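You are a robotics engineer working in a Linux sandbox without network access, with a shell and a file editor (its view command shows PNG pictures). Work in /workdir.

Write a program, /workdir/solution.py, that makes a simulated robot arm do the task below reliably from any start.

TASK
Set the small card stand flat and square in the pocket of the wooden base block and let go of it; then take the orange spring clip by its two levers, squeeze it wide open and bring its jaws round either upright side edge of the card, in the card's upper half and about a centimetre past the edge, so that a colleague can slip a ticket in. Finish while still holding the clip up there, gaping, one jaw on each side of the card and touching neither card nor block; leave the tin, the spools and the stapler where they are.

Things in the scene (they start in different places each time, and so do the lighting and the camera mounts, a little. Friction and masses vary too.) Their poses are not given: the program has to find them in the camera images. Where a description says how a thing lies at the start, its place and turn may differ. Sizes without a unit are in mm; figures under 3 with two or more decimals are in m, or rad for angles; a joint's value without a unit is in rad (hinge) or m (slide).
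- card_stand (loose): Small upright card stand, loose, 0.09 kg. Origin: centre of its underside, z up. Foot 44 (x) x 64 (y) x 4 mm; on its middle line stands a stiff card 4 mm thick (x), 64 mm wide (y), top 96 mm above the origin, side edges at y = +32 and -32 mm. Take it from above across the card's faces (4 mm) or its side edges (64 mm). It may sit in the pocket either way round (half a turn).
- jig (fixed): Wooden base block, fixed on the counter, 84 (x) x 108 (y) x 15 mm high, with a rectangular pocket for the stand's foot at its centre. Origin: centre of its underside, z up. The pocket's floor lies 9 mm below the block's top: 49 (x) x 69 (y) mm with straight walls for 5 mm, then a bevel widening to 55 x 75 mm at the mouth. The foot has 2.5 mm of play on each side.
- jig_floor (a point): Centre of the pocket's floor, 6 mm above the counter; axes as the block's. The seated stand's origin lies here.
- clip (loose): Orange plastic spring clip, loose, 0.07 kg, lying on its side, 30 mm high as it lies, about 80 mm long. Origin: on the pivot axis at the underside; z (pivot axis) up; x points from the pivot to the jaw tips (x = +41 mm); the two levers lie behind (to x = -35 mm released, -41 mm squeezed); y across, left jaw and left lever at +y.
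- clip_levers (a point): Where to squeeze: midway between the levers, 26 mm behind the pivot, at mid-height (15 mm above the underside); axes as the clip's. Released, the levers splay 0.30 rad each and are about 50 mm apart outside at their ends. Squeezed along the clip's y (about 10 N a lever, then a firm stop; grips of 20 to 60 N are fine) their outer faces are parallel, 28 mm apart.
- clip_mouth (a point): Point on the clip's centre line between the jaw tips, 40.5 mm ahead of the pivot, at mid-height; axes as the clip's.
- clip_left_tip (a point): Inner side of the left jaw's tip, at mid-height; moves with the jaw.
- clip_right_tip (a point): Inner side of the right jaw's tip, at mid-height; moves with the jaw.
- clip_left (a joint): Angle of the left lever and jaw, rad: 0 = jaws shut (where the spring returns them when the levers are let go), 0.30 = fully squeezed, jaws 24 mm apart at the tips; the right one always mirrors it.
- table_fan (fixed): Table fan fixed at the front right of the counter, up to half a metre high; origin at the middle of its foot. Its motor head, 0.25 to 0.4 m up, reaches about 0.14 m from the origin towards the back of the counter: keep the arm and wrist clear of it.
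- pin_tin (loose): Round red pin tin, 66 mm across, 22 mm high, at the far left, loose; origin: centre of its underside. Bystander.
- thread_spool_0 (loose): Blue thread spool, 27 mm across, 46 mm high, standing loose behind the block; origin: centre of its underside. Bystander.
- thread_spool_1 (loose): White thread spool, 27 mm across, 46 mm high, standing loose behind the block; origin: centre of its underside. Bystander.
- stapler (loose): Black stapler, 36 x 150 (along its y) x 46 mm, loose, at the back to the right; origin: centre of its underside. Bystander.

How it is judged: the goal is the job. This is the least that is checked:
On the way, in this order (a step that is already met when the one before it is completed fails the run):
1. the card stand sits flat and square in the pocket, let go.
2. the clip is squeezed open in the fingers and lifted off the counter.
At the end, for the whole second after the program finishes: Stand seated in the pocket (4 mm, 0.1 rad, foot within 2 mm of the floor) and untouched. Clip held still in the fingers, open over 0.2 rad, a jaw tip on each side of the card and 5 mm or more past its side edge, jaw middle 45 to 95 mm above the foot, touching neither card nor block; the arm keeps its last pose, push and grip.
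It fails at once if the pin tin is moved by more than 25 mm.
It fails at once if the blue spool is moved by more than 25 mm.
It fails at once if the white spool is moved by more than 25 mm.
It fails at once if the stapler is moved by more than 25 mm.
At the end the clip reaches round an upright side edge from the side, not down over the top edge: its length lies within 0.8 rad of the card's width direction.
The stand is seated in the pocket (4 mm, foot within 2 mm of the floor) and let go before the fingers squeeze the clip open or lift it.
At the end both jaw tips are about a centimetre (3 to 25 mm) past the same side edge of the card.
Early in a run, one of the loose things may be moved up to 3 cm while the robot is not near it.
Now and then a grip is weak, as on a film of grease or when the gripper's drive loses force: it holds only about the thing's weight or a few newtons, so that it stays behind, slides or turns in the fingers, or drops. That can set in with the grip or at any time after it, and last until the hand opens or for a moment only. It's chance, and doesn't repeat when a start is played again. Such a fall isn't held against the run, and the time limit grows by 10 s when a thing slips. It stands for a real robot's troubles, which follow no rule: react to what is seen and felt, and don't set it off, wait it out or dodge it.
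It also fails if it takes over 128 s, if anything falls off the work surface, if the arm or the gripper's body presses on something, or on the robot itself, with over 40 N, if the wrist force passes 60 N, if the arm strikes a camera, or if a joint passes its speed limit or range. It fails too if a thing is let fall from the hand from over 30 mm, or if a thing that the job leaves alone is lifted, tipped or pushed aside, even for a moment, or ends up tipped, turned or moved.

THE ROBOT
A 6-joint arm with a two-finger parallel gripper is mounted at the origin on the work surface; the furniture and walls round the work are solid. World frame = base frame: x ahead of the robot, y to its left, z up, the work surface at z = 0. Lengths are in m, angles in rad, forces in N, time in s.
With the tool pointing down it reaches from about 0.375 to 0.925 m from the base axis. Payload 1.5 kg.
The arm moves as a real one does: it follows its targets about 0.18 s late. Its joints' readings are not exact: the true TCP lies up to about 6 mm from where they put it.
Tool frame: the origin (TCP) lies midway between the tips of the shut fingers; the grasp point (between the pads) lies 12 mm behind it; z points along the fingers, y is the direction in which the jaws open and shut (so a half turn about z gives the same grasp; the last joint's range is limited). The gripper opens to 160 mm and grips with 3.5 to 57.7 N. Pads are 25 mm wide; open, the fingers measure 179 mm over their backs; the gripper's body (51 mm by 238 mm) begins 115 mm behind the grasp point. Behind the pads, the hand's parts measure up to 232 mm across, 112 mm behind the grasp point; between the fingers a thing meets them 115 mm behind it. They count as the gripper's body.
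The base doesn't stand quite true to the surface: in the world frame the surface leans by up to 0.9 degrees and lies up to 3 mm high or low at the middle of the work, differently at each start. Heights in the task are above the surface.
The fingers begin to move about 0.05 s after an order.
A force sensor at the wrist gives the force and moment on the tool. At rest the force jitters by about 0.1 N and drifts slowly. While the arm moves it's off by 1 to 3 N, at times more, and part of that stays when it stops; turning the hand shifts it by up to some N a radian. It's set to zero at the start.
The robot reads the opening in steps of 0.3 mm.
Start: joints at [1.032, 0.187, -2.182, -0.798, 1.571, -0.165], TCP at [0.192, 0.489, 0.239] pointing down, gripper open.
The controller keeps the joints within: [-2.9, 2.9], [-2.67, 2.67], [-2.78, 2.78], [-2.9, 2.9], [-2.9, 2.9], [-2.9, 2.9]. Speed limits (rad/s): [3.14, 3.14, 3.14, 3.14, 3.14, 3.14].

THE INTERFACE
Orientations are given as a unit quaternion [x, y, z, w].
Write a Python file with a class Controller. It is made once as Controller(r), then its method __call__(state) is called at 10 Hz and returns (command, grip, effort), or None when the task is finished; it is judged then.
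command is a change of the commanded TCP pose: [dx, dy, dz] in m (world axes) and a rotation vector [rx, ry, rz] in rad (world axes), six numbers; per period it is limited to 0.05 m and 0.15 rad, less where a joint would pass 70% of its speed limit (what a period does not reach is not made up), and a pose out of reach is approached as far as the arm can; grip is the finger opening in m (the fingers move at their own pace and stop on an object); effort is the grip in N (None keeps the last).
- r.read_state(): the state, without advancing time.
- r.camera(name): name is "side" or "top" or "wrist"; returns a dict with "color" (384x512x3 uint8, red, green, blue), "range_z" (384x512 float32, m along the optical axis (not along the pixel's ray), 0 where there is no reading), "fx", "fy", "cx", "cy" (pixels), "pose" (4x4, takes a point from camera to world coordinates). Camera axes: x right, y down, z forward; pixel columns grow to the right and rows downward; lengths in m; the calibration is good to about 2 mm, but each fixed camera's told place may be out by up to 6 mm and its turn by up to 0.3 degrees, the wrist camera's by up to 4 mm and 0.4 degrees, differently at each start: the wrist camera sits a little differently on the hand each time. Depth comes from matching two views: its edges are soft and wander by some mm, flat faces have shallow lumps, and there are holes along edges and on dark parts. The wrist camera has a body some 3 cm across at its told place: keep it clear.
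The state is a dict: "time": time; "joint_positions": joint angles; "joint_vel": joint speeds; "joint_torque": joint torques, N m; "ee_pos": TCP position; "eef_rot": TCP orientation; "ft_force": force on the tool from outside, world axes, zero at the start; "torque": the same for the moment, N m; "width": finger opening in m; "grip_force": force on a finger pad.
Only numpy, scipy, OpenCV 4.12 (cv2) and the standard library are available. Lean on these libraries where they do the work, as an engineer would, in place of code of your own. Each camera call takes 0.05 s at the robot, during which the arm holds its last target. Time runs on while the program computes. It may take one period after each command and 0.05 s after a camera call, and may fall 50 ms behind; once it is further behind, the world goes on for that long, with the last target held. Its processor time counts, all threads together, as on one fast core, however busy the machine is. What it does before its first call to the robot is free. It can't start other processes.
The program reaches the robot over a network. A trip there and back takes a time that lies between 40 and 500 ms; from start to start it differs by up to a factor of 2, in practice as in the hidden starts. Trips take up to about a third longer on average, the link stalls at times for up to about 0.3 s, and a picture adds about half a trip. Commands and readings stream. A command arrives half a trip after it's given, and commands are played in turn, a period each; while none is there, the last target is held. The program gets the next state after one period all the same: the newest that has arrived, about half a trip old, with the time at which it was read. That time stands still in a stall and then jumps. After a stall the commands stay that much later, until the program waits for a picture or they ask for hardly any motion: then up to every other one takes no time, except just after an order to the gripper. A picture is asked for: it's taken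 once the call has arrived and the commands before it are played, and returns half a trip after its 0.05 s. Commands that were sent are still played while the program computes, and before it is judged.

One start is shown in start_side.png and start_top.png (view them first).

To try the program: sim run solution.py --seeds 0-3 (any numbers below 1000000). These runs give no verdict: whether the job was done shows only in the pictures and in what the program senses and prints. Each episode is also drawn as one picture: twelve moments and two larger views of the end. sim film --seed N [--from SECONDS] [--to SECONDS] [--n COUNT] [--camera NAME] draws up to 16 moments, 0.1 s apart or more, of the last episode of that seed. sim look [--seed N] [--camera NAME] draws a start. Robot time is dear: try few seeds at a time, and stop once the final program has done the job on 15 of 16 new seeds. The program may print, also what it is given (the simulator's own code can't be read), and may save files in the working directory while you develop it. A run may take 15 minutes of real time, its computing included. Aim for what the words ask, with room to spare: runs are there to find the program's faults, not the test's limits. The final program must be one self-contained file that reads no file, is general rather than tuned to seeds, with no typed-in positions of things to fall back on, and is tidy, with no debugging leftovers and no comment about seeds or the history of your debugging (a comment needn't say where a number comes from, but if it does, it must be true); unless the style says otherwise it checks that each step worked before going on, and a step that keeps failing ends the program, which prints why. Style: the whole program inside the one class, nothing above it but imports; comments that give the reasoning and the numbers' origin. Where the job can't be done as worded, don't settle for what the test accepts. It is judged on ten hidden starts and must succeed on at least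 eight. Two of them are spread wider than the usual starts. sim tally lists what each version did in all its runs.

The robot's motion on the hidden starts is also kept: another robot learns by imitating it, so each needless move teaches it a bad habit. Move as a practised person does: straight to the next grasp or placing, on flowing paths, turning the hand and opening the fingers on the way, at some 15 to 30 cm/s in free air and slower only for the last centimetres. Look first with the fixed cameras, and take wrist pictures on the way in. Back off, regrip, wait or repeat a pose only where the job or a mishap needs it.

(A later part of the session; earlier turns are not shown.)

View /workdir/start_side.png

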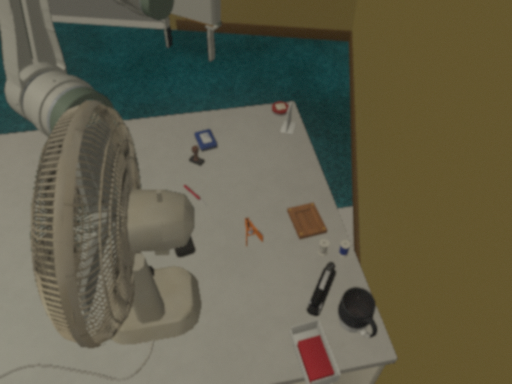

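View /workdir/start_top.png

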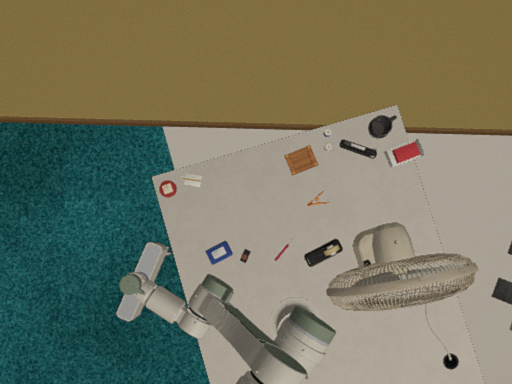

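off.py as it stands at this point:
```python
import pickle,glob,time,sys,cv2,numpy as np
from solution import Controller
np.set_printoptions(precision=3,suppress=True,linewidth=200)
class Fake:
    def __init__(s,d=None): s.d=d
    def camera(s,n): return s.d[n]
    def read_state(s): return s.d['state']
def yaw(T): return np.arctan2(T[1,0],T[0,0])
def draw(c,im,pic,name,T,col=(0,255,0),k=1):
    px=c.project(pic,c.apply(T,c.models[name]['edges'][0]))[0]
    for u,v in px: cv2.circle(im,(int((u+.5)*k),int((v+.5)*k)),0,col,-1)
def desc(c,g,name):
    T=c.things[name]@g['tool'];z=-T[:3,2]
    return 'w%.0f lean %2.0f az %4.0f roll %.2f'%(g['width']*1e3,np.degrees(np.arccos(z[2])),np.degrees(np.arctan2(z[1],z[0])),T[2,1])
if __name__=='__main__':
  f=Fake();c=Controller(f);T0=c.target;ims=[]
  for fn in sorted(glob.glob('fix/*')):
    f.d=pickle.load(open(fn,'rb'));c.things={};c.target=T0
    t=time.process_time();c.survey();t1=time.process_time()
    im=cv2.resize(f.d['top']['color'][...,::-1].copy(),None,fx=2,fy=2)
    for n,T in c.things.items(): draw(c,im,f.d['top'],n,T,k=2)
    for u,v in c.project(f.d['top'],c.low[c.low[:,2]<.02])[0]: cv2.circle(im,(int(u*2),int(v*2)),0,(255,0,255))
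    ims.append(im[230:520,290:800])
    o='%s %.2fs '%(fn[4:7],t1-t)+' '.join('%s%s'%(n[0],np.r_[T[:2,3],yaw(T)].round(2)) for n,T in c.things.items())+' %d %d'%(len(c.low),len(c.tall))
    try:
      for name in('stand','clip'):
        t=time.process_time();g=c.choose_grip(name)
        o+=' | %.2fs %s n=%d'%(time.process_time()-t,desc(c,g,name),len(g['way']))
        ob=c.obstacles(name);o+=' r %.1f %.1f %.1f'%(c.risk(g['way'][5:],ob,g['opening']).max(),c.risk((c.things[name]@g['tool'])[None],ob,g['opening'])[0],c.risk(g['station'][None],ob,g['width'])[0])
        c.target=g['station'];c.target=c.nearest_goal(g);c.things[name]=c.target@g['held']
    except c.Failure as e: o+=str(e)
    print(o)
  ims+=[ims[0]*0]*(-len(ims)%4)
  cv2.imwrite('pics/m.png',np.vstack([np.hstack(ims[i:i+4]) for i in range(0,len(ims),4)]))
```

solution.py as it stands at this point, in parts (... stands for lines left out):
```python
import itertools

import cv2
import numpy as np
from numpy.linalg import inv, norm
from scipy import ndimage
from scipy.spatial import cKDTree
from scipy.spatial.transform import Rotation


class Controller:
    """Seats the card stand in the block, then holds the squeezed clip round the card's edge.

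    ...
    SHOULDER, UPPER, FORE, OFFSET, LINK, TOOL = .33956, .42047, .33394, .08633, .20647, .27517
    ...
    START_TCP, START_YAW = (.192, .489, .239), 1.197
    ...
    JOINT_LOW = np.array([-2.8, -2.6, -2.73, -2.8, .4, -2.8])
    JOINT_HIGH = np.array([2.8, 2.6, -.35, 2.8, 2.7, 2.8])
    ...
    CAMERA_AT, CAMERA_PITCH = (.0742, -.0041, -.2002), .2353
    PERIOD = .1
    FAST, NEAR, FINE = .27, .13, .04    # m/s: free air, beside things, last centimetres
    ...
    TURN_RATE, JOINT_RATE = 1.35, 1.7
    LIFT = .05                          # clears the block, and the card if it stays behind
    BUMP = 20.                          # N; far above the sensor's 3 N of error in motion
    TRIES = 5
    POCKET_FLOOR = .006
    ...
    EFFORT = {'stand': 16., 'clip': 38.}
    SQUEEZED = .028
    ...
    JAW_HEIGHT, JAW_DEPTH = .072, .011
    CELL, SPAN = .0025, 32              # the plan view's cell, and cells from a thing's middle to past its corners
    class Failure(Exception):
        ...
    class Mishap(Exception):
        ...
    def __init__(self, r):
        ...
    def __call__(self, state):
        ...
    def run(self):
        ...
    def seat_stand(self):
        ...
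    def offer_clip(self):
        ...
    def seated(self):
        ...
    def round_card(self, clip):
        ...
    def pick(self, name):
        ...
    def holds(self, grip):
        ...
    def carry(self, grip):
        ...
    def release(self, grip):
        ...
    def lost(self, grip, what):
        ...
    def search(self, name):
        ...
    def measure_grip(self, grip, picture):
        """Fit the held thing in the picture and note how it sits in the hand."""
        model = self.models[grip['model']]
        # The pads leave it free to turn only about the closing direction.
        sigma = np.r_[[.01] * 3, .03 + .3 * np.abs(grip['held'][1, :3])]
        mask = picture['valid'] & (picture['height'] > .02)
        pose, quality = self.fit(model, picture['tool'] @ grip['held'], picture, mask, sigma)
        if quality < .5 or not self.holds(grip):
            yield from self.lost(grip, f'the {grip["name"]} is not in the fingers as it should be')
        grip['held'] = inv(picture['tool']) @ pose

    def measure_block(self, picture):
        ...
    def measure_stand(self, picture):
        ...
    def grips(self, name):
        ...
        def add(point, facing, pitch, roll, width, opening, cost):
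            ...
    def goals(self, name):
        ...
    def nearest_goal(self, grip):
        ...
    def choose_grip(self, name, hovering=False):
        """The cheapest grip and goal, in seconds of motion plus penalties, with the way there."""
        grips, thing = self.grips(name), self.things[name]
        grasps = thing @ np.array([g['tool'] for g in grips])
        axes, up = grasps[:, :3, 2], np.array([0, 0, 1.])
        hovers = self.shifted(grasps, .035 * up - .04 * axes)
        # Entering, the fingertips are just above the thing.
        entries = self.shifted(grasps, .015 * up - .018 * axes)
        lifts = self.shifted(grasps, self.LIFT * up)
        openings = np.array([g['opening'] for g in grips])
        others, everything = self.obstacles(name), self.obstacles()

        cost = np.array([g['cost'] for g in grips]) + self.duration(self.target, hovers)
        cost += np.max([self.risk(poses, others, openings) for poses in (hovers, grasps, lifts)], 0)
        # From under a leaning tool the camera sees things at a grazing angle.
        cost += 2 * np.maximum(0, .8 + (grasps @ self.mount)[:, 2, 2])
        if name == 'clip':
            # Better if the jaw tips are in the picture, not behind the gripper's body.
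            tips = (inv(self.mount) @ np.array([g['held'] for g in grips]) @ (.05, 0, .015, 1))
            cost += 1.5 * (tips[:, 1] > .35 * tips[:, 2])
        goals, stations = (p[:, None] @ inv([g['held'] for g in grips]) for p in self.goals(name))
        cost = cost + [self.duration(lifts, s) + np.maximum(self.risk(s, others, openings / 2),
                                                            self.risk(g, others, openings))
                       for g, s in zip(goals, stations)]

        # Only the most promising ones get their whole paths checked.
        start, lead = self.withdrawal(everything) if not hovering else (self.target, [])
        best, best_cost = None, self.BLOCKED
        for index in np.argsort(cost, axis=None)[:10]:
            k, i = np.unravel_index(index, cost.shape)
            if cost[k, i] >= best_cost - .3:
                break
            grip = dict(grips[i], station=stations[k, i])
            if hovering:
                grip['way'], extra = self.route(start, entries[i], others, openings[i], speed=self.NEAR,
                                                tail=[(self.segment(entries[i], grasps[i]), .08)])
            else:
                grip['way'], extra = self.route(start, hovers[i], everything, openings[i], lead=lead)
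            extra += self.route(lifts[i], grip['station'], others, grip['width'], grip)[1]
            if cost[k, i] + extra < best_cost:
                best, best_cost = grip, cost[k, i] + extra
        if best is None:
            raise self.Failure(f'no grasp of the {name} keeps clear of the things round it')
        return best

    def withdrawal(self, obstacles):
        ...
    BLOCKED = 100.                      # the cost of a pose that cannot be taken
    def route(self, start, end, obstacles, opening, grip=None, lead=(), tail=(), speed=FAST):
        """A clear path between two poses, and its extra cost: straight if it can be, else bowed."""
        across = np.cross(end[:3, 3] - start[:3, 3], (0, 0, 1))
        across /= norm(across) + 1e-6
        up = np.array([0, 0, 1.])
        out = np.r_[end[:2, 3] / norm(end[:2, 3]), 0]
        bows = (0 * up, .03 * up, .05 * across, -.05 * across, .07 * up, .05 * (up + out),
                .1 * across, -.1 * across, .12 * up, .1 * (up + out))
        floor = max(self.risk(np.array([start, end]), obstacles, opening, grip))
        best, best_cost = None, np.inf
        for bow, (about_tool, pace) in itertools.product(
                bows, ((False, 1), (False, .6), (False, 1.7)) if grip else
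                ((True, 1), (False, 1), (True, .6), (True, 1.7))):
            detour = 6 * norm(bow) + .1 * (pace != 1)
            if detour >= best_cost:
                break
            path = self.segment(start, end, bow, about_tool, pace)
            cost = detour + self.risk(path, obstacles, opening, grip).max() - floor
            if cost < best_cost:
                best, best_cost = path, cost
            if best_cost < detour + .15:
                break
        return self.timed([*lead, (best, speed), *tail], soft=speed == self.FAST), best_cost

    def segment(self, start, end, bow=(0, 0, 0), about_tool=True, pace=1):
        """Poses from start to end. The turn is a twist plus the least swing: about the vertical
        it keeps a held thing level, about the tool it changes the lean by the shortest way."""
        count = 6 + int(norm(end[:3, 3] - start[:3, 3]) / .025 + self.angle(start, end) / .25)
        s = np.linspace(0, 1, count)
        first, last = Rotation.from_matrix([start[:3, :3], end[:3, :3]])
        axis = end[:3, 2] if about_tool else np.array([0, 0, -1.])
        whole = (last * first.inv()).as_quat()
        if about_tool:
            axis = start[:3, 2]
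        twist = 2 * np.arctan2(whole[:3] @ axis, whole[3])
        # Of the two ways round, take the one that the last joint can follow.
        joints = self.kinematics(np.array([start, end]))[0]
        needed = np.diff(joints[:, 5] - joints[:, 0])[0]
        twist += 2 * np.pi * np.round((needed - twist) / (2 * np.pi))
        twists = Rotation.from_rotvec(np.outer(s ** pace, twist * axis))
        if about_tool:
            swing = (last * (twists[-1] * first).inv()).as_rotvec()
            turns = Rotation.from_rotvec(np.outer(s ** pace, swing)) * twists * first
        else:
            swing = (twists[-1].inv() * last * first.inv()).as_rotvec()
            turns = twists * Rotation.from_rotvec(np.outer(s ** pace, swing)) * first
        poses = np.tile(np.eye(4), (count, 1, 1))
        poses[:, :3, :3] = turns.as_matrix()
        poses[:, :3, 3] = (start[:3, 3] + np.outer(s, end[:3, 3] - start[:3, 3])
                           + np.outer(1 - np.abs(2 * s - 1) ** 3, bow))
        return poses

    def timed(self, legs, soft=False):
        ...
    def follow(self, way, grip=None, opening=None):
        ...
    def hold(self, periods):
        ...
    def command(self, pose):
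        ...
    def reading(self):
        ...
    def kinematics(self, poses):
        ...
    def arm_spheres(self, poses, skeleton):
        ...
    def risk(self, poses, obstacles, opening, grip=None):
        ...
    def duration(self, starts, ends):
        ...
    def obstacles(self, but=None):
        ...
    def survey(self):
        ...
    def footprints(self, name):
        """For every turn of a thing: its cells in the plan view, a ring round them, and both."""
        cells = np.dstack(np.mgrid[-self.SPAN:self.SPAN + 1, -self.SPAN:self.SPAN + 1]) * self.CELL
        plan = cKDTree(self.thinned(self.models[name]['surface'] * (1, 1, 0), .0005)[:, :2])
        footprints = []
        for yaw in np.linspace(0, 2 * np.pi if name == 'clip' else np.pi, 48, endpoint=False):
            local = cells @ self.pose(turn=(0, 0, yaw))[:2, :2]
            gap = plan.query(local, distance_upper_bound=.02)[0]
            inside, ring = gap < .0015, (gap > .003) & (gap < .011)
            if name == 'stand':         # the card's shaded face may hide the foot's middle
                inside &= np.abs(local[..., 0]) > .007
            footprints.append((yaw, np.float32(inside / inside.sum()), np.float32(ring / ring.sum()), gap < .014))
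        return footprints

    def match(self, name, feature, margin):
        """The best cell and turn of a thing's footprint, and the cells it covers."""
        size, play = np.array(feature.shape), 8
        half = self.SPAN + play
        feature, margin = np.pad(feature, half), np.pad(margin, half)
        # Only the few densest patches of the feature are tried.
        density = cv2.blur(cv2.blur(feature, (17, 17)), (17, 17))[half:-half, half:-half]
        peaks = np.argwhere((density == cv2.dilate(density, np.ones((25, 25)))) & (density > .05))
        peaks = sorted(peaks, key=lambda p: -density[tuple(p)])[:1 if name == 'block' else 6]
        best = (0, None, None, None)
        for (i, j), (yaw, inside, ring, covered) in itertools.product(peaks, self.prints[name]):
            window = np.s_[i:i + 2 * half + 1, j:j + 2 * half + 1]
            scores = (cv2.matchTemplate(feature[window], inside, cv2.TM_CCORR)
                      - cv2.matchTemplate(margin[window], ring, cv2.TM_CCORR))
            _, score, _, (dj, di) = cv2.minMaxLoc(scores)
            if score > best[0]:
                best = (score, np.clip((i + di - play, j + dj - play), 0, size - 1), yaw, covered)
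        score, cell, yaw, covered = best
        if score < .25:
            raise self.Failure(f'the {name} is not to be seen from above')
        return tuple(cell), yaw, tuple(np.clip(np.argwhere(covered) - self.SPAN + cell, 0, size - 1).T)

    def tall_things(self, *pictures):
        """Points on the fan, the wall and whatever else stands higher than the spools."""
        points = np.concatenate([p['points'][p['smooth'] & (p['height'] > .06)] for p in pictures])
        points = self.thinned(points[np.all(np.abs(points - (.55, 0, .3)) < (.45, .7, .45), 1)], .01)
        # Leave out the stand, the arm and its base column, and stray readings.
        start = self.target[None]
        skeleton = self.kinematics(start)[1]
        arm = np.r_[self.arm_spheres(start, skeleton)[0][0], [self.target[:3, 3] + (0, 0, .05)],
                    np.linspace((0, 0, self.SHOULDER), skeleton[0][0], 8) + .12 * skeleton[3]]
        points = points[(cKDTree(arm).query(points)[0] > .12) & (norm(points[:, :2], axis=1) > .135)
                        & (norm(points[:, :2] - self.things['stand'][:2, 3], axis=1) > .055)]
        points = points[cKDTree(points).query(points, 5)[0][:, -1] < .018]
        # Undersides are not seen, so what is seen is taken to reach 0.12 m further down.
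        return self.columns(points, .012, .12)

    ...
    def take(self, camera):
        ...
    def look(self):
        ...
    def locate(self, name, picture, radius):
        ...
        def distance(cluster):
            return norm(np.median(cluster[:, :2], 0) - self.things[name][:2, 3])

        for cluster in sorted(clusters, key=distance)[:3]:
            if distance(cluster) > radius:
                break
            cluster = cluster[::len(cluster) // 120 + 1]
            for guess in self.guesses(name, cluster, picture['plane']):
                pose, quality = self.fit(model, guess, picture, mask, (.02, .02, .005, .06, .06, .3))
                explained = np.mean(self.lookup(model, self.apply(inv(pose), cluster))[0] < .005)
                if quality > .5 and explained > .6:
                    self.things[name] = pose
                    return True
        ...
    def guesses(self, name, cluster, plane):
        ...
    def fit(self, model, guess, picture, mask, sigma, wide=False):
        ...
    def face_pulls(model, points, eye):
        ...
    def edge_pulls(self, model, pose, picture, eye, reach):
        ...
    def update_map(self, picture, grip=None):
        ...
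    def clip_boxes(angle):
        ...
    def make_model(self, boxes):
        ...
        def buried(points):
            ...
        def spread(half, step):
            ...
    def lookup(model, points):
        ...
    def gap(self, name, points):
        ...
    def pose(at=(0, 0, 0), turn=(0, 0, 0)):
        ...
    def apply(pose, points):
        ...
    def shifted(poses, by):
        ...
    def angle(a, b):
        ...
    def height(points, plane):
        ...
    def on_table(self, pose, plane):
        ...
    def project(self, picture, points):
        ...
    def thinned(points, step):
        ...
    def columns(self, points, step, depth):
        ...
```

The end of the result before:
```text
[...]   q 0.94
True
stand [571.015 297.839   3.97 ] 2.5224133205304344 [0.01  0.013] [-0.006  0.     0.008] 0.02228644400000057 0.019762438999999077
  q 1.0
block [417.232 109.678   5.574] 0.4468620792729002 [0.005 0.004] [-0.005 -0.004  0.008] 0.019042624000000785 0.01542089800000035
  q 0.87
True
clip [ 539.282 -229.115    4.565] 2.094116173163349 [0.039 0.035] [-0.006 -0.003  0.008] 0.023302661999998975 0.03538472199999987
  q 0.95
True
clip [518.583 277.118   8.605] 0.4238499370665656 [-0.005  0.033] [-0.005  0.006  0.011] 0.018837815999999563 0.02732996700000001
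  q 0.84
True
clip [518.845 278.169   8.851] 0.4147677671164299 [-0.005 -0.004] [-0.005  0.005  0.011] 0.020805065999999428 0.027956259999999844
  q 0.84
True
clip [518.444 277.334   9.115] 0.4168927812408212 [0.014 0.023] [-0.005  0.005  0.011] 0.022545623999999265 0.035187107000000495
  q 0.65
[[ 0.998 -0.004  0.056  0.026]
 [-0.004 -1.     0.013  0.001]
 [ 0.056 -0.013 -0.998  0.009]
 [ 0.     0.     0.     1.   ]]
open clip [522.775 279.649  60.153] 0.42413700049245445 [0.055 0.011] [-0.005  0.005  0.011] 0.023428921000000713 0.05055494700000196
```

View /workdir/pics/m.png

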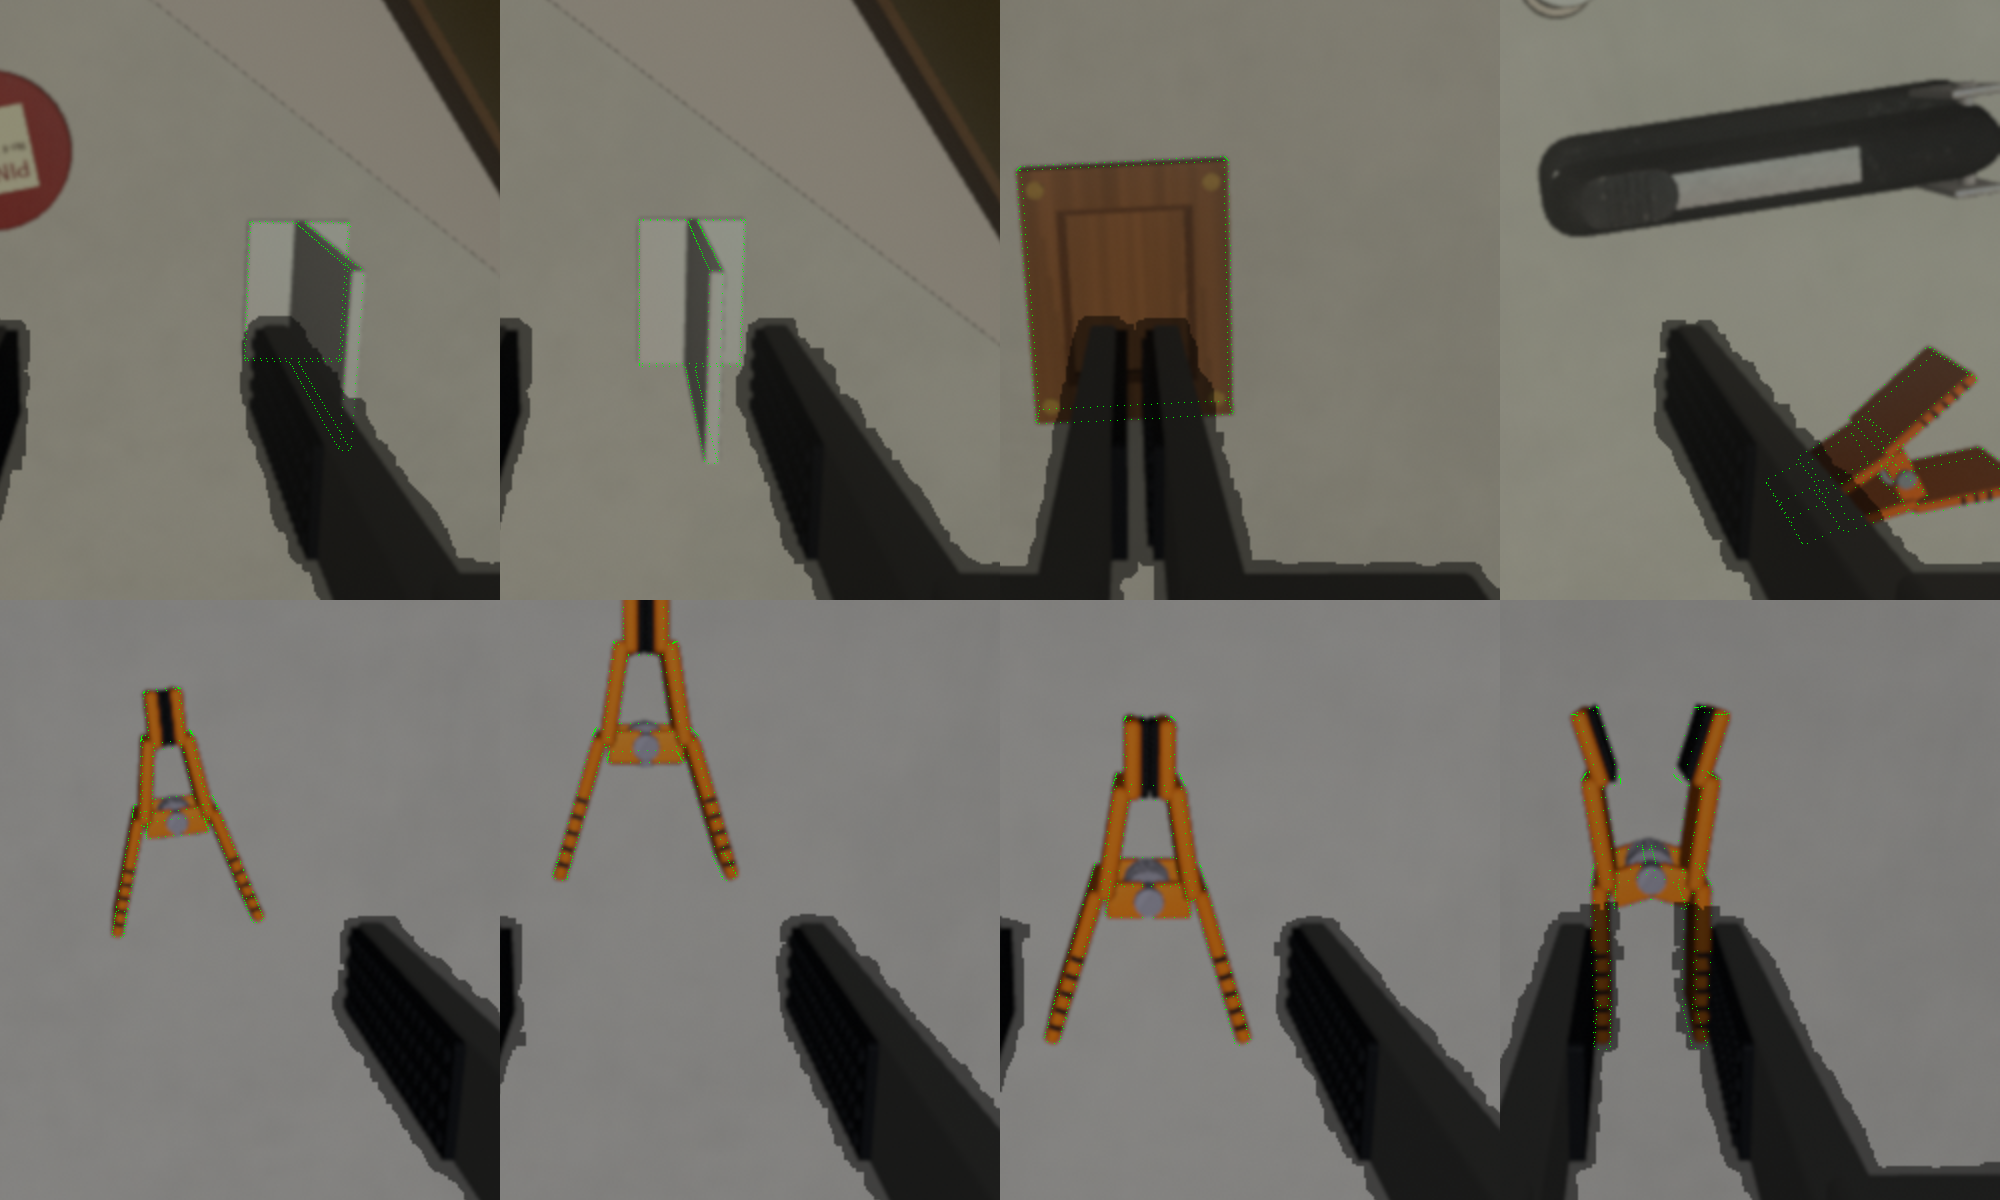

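```bash
cd /workdir; cat > ed.py <<'E'
class Ed:
    def __init__(s): s.s=open('/workdir/solution.py').read()
    def rep(s,a,b):
        assert s.s.count(a)==1,(s.s.count(a),a); s.s=s.s.replace(a,b)
    def between(s,a,b,new):
        assert s.s.count(a)==1,(s.s.count(a),a)
        i=s.s.index(a);j=s.s.index(b,i);s.s=s.s[:i]+new+s.s[j:]
    def save(s): open('/workdir/solution.py','w').write(s.s)
E
python3 - <<'E'
from ed import Ed
e=Ed()
e.rep("footprints.append((yaw, np.float32(inside / inside.sum()), np.float32(ring / ring.sum()), gap < .014))\n        return footprints",
"footprints.append((yaw, inside.ravel() / inside.sum(), ring.ravel() / ring.sum(), gap < .014))\n        return [np.array(column, np.float32) for column in zip(*footprints)]")
e.between("        best = (0, None, None, None)","    def tall_things",'''        yaws, insides, rings, covers = self.prints[name]
        best, cell, turn = .25, None, None
        for i, j in peaks:
            features, margins = (sliding_window_view(image[i:i + 2 * half + 1, j:j + 2 * half + 1],
                                                     covers.shape[1:]).reshape(-1, insides.shape[1])
                                 for image in (feature, margin))
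            scores = (features @ insides.T - margins @ rings.T).reshape(2 * play + 1, 2 * play + 1, -1)
            if scores.max() > best:
                di, dj, turn = np.unravel_index(scores.argmax(), scores.shape)
                best, cell = scores.max(), np.clip((i + di - play, j + dj - play), 0, size - 1)
        if cell is None:
            raise self.Failure(f'the {name} is not to be seen from above')
        covered = np.clip(np.argwhere(covers[turn]) - self.SPAN + cell, 0, size - 1)
        return tuple(cell), yaws[turn], tuple(covered.T)

''')
e.rep("from numpy.linalg import inv, norm\nfrom scipy import ndimage\n","from numpy.lib.stride_tricks import sliding_window_view\nfrom numpy.linalg import inv, norm\n")
e.between("        floor = max(self.risk(np.array([start","    def segment",'''        floor = max(self.risk(np.array([start, end]), obstacles, opening, grip))
        options = [(bow, not grip, 1) for bow in bows]
        # An empty hand may also turn sooner or later on the way, to slip the wrist past the fan.
        for bow in () if grip else bows[:1] + bows[4:6]:
            options += [(bow, False, 1), (bow, True, .6), (bow, True, 1.7)]
        best, best_cost = None, np.inf
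        for bow, about_tool, pace in sorted(options, key=lambda option: norm(option[0])):
            detour = 6 * norm(bow)
            if detour > best_cost - .15:
                break
            path = self.segment(start, end, bow, about_tool, pace)
            cost = detour + self.risk(path, obstacles, opening, grip).max() - floor
            if cost < best_cost:
                best, best_cost = path, cost
        return self.timed([*lead, (best, speed), *tail], soft=speed == self.FAST), best_cost

''')
e.rep('''        axis = end[:3, 2] if about_tool else np.array([0, 0, -1.])
        whole = (last * first.inv()).as_quat()
        if about_tool:
            axis = start[:3, 2]
''','''        axis = start[:3, 2] if about_tool else np.array([0, 0, -1.])
        whole = (last * first.inv()).as_quat()
''')
e.rep('''                       for g, s in zip(goals, stations)]
''','''                       for g, s in zip(goals, stations)]
        if name == 'clip':
            # Reaching the card's far edge means going round the card.
            cost += 1.2 * np.sum((lifts - goals)[..., :3, 3] * self.goals(name)[0][:, None, :3, 0], 2).clip(0, .05) / .05
''')
e.rep("[:10]:\n            k, i","[:8]:\n            k, i")
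e.rep("if cost[k, i] >= best_cost - .3:","if cost[k, i] >= best_cost - .8:")
e.rep('''                    self.things[name] = pose
                    return True''','''                    # What lies all but flat on the counter lies flat: the plane is the better measure.
                    flat = pose[2, 2] > np.cos(.1) and abs(self.height(pose[:3, 3], picture['plane'])) < .003
                    self.things[name] = self.on_table(pose, picture['plane']) if flat else pose
                    return True''')
e.rep("sigma = np.r_[[.01] * 3, .03 + .3 * np.abs(grip['held'][1, :3])]","sigma = np.r_[[.01] * 3, .015 + .015 * np.abs(grip['held'][1, :3])]")
e.save()
E
cat > wrap.txt <<'E'

import pickle, time
Base = Controller
class Controller(Base):
    def __init__(s, r):
        s.L = []; s.P = []; s.last = None
        class RR:
            def camera(_, n):
                p = r.camera(n); s.P.append(dict(name=n, pic=p, state=r.read_state(), things={k: v.copy() for k, v in s.things.items()}, fits=[], target=s.target)); return p
            def read_state(_): return r.read_state()
        Base.__init__(s, RR())
    def fit(s, model, guess, picture, *a, **k):
        T, q = Base.fit(s, model, guess, picture, *a, **k)
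        n = [k for k, v in s.models.items() if v is model][0]; d = inv(guess) @ T
        s.P[-1]['fits'].append((n, guess, T, q))
        print('  %.1f fit %s q=%.2f d=%s rot=%s' % (s.state['time'], n, q, (d[:3, 3] * 1e3).round(1), np.degrees(Rotation.from_matrix(d[:3, :3]).as_rotvec()).round(1)))
        return T, q
    def choose_grip(s, name, *a, **k):
        t = time.process_time(); g = Base.choose_grip(s, name, *a, **k); z = -(s.things[name] @ g['tool'])[:3, 2]
        print('  grip %s at %s w%.0f lean %.0f az %.0f n=%d cpu %.2f' % (name, s.things[name][:3, 3].round(3), g['width'] * 1e3, np.degrees(np.arccos(z[2])), np.degrees(np.arctan2(z[1], z[0])), len(g['way']), time.process_time() - t))
        return g
    def __call__(s, st):
        try: c = Base.__call__(s, st)
        except Exception:
            import traceback; print(traceback.format_exc()); c = None
        s.L.append((dict(st), s.target, s.opening))
        if c is None:
            if 'stand' in s.things:
                d = inv(s.things['block']) @ s.things['stand']; print('  seat', (d[:3, 3] * 1e3).round(1), d[1, 0].round(3))
            k = '%.5f' % s.P[0]['pic']['pose'][0, 3]; print('KEY', k)
            pickle.dump((s.L, s.P), open('/workdir/runs/%s.pkl' % k, 'wb'))
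        return c
E
mkdir -p runs; cat > go.sh <<'E'
cd /workdir; cat solution.py wrap.txt $2 > dev.py; sim run dev.py --seeds $1 > last.log; cat last.log | grep -v KEY; cat last.log >> all.log
python3 - <<'P'
import re,os
for b in open('last.log').read().split('\nseed '):
    m=re.match(r'(?:seed )?(\d+): ',b);k=re.search(r'KEY (\S+)',b)
    if m and k: os.rename(f'runs/{k[1]}.pkl',f'runs/seed{m[1]}.pkl')
P
E
cat > show.py <<'E'
from off import *
f=Fake();c=Controller(f);ims=[]
for s in sys.argv[1:]:
  L,P=pickle.load(open(f'runs/seed{s}.pkl','rb'))
  for p in P:
    if p['name']!='wrist': continue
    im=cv2.convertScaleAbs(p['pic']['color'][...,::-1].copy(),alpha=1.4);im=cv2.resize(im,None,fx=1.3,fy=1.3)
    for n,g,T,q in p['fits']: draw(c,im,p['pic'],n,T,(0,255,0) if q>.5 else (0,0,255),k=1.3)
    cv2.putText(im,'%s %.1f'%(s,p['state']['time']),(5,20),0,.6,(255,255,0));ims.append(im)
ims+=[ims[0]*0]*(-len(ims)%3)
cv2.imwrite('pics/m.png',np.vstack([np.hstack(ims[i:i+3]) for i in range(0,len(ims),3)]))
E
OMP_NUM_THREADS=1 python3 off.py | cut -c1-10,75-; bash go.sh 0-1
```

```text
000 0.30s 713 | 0.15s w4 lean  1 az  -77 roll -0.00 n=19 r 0.0 0.0 0.0 | 0.25s w28 lean  1 az  -77 roll -0.00 n=26 r 0.0 0.0 0.0
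001 0.28s 634 | 0.20s w4 lean  1 az    0 roll -0.01 n=20 r 0.0 0.0 0.0 | 0.26s w28 lean 32 az  100 roll -0.21 n=23 r 0.0 0.0 0.0
006 0.26s 137 | 0.19s w4 lean 10 az   76 roll -0.01 n=32 r 0.0 0.0 0.0 | 0.19s w28 lean  0 az  -10 roll -0.00 n=16 r 0.0 0.0 0.0
008 0.26s 748 | 0.18s w4 lean 40 az   26 roll -0.00 n=35 r 0.0 0.0 0.0 | 0.17s w28 lean 10 az   74 roll -0.00 n=28 r 0.0 0.0 0.0
009 0.28s  19226 | 0.19s w4 lean 20 az  -47 roll 0.01 n=35 r 0.0 0.0 0.0 | 0.18s w28 lean 31 az   30 roll 0.00 n=24 r 0.0 0.0 0.0
010 0.24s 899 | 0.16s w4 lean  1 az  -38 roll -0.00 n=17 r 0.0 0.0 0.0 | 0.16s w28 lean 40 az   37 roll 0.01 n=18 r 0.0 0.1 0.0
011 0.25s  19377 | 0.22s w4 lean 10 az  124 roll -0.00 n=32 r 0.0 0.0 0.0 | 0.22s w28 lean  0 az  133 roll -0.01 n=17 r 0.0 0.0 0.0
012 0.34s 022 | 0.21s w4 lean  1 az  153 roll 0.01 n=19 r 0.0 0.0 0.0 | 0.21s w28 lean 39 az    0 roll 0.01 n=19 r 0.0 0.0 0.0
013 0.35s 942 | 0.21s w4 lean  1 az  -37 roll 0.00 n=21 r 0.0 0.0 0.0 | 0.57s w28 lean 40 az   -8 roll -0.00 n=22 r 0.0 0.5 0.0
014 0.28s  15965 | 0.15s w4 lean 20 az   12 roll 0.01 n=35 r 0.0 0.0 0.0 | 0.15s w28 lean  1 az  135 roll 0.01 n=23 r 0.0 0.0 0.0
015 0.24s  17241 | 0.18s w4 lean 40 az  -42 roll -0.01 n=34 r 0.1 0.2 0.0 | 0.19s w28 lean  1 az  -93 roll -0.01 n=21 r 0.0 0.0 0.0
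016 0.28s 237 | 0.18s w4 lean  0 az   93 roll -0.00 n=20 r 0.0 0.0 0.0 | 0.17s w28 lean  0 az   93 roll 0.01 n=18 r 0.1 0.0 0.0
017 0.19s  14536 | 0.11s w4 lean 40 az  -27 roll -0.01 n=30 r 0.0 0.3 0.0 | 0.13s w28 lean  1 az -105 roll -0.01 n=17 r 0.0 0.0 0.0
018 0.19s  15145 | 0.12s w4 lean 10 az  -45 roll -0.01 n=35 r 0.0 0.0 0.0 | 0.13s w28 lean 30 az   68 roll 0.01 n=17 r 0.0 0.0 0.0
019 0.23s 844 | 0.14s w4 lean 10 az  -27 roll -0.01 n=32 r 0.0 0.1 0.0 | 0.13s w28 lean  1 az -137 roll 0.01 n=23 r 0.0 0.1 0.0
020 0.25s 279 | 0.18s w4 lean 10 az   46 roll 0.02 n=32 r 0.0 0.0 0.0 | 0.19s w28 lean 21 az   91 roll 0.01 n=14 r 0.1 0.0 0.0
021 0.26s 071 | 0.15s w4 lean 11 az   61 roll -0.01 n=31 r 0.0 0.0 0.0 | 0.17s w28 lean  1 az   19 roll 0.00 n=17 r 0.0 0.0 0.0
022 0.27s  16338 | 0.18s w4 lean  0 az   14 roll -0.00 n=29 r 0.0 0.0 0.0 | 0.17s w28 lean 30 az  142 roll -0.01 n=19 r 0.0 0.0 0.0
023 0.24s 635 | 0.18s w4 lean  0 az  128 roll 0.00 n=16 r 0.0 0.0 0.0 | 0.14s w28 lean 40 az   53 roll 0.01 n=23 r 0.0 0.0 0.0
024 0.26s  17267 | 0.15s w4 lean 20 az  145 roll -0.02 n=18 r 0.0 0.0 0.0 | 0.26s w28 lean 22 az   31 roll 0.19 n=14 r 0.0 0.2 0.0
025 0.26s  17118 | 0.17s w4 lean  1 az   18 roll 0.01 n=22 r 0.0 0.0 0.0 | 0.21s w28 lean 31 az   52 roll 0.01 n=15 r 0.1 0.0 0.0
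026 0.22s 129 17780 | 0.14s w4 lean 20 az  153 roll 0.00 n=30 r 0.0 0.0 0.0 | 0.13s w28 lean 10 az  164 roll 0.00 n=22 r 0.0 0.0 0.0
027 0.19s 493 | 0.13s w4 lean 10 az  171 roll -0.01 n=15 r 0.0 0.0 0.0 | 0.26s w28 lean 20 az  -39 roll -0.01 n=23 r 0.2 1.5 0.0
seed 0: ran (14.3 s, 0.5 s of it while the program computed)
  peaks (forces smoothed over 0.04 s; joint_speed as a share of its limit): {'wrist_N': 6.97, 'joint_speed': 0.26}
  printed:
      grip stand at [0.512 0.302 0.008] w4 lean 1 az -77 n=19 cpu 0.14
      3.7 fit stand q=0.95 d=[ 0.1  5.8 -0.8] rot=[-0.5 -0.2 -5.7]
      grip stand at [0.515 0.296 0.01 ] w4 lean 1 az -106 n=10 cpu 0.12
      8.0 fit stand q=0.83 d=[0.2 1.3 0.5] rot=[ 0.  -0.6 -0.4]
      8.0 fit block q=0.99 d=[-2.9  3.1 -0.4] rot=[ 0.  -0.  -1.6]
      10.1 fit block q=1.00 d=[ 0.  -0.1 -0.3] rot=[0.1 0.  0. ]
    10.1 s: the stand does not sit flat in the pocket
      grip stand at [0.515 0.296 0.01 ] w4 lean 1 az -106 n=15 cpu 0.17
    Stopped: the stand is not to be found
      seat [ 110.4 -243.7    1.4] -0.53
seed 1: ran (8.84 s, 0.33 s of it while the program computed)
  peaks (forces smoothed over 0.04 s; joint_speed as a share of its limit): {'wrist_N': 2.49, 'joint_speed': 0.44}
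  printed:
      grip stand at [ 0.565  0.308 -0.004] w4 lean 1 az 0 n=20 cpu 0.20
      3.7 fit stand q=0.96 d=[-1.  -1.7 -1.2] rot=[0.6 0.4 4.3]
      grip stand at [0.571 0.298 0.005] w4 lean 0 az -3 n=9 cpu 0.15
      7.4 fit stand q=0.97 d=[-0.8  4.5 -0.2] rot=[-0.4  0.4  4.4]
    Traceback (most recent call last):
      File "/workdir/dev.py", line 934, in __call__
        try: c = Base.__call__(s, st)
                 ~~~~~~~~~~~~~^^^^^^^
      File "/workdir/dev.py", line 82, in __call__
        return next(self.job, None)
      File "/workdir/dev.py", line 94, in run
        yield from self.seat_stand()
      File "/workdir/dev.py", line 104, in seat_stand
        yield from self.carry(grip)
      File "/workdir/dev.py", line 197, in carry
        yield from self.follow(way, grip)
      File "/workdir/dev.py", line 424, in follow
        yield from self.lost(grip, f'the {grip["name"]} slipped from the fingers')
      File "/workdir/dev.py", line 207, in lost
        yield from self.search(grip['name'])
    TypeError: 'NoneType' object is not iterable
    
      seat [220.   87.1   9.5] 0.881
seed 0 drawn, picture: /workdir/pics/film_26_0.png
seed 1 drawn, picture: /workdir/pics/film_26_1.png
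2 run
```

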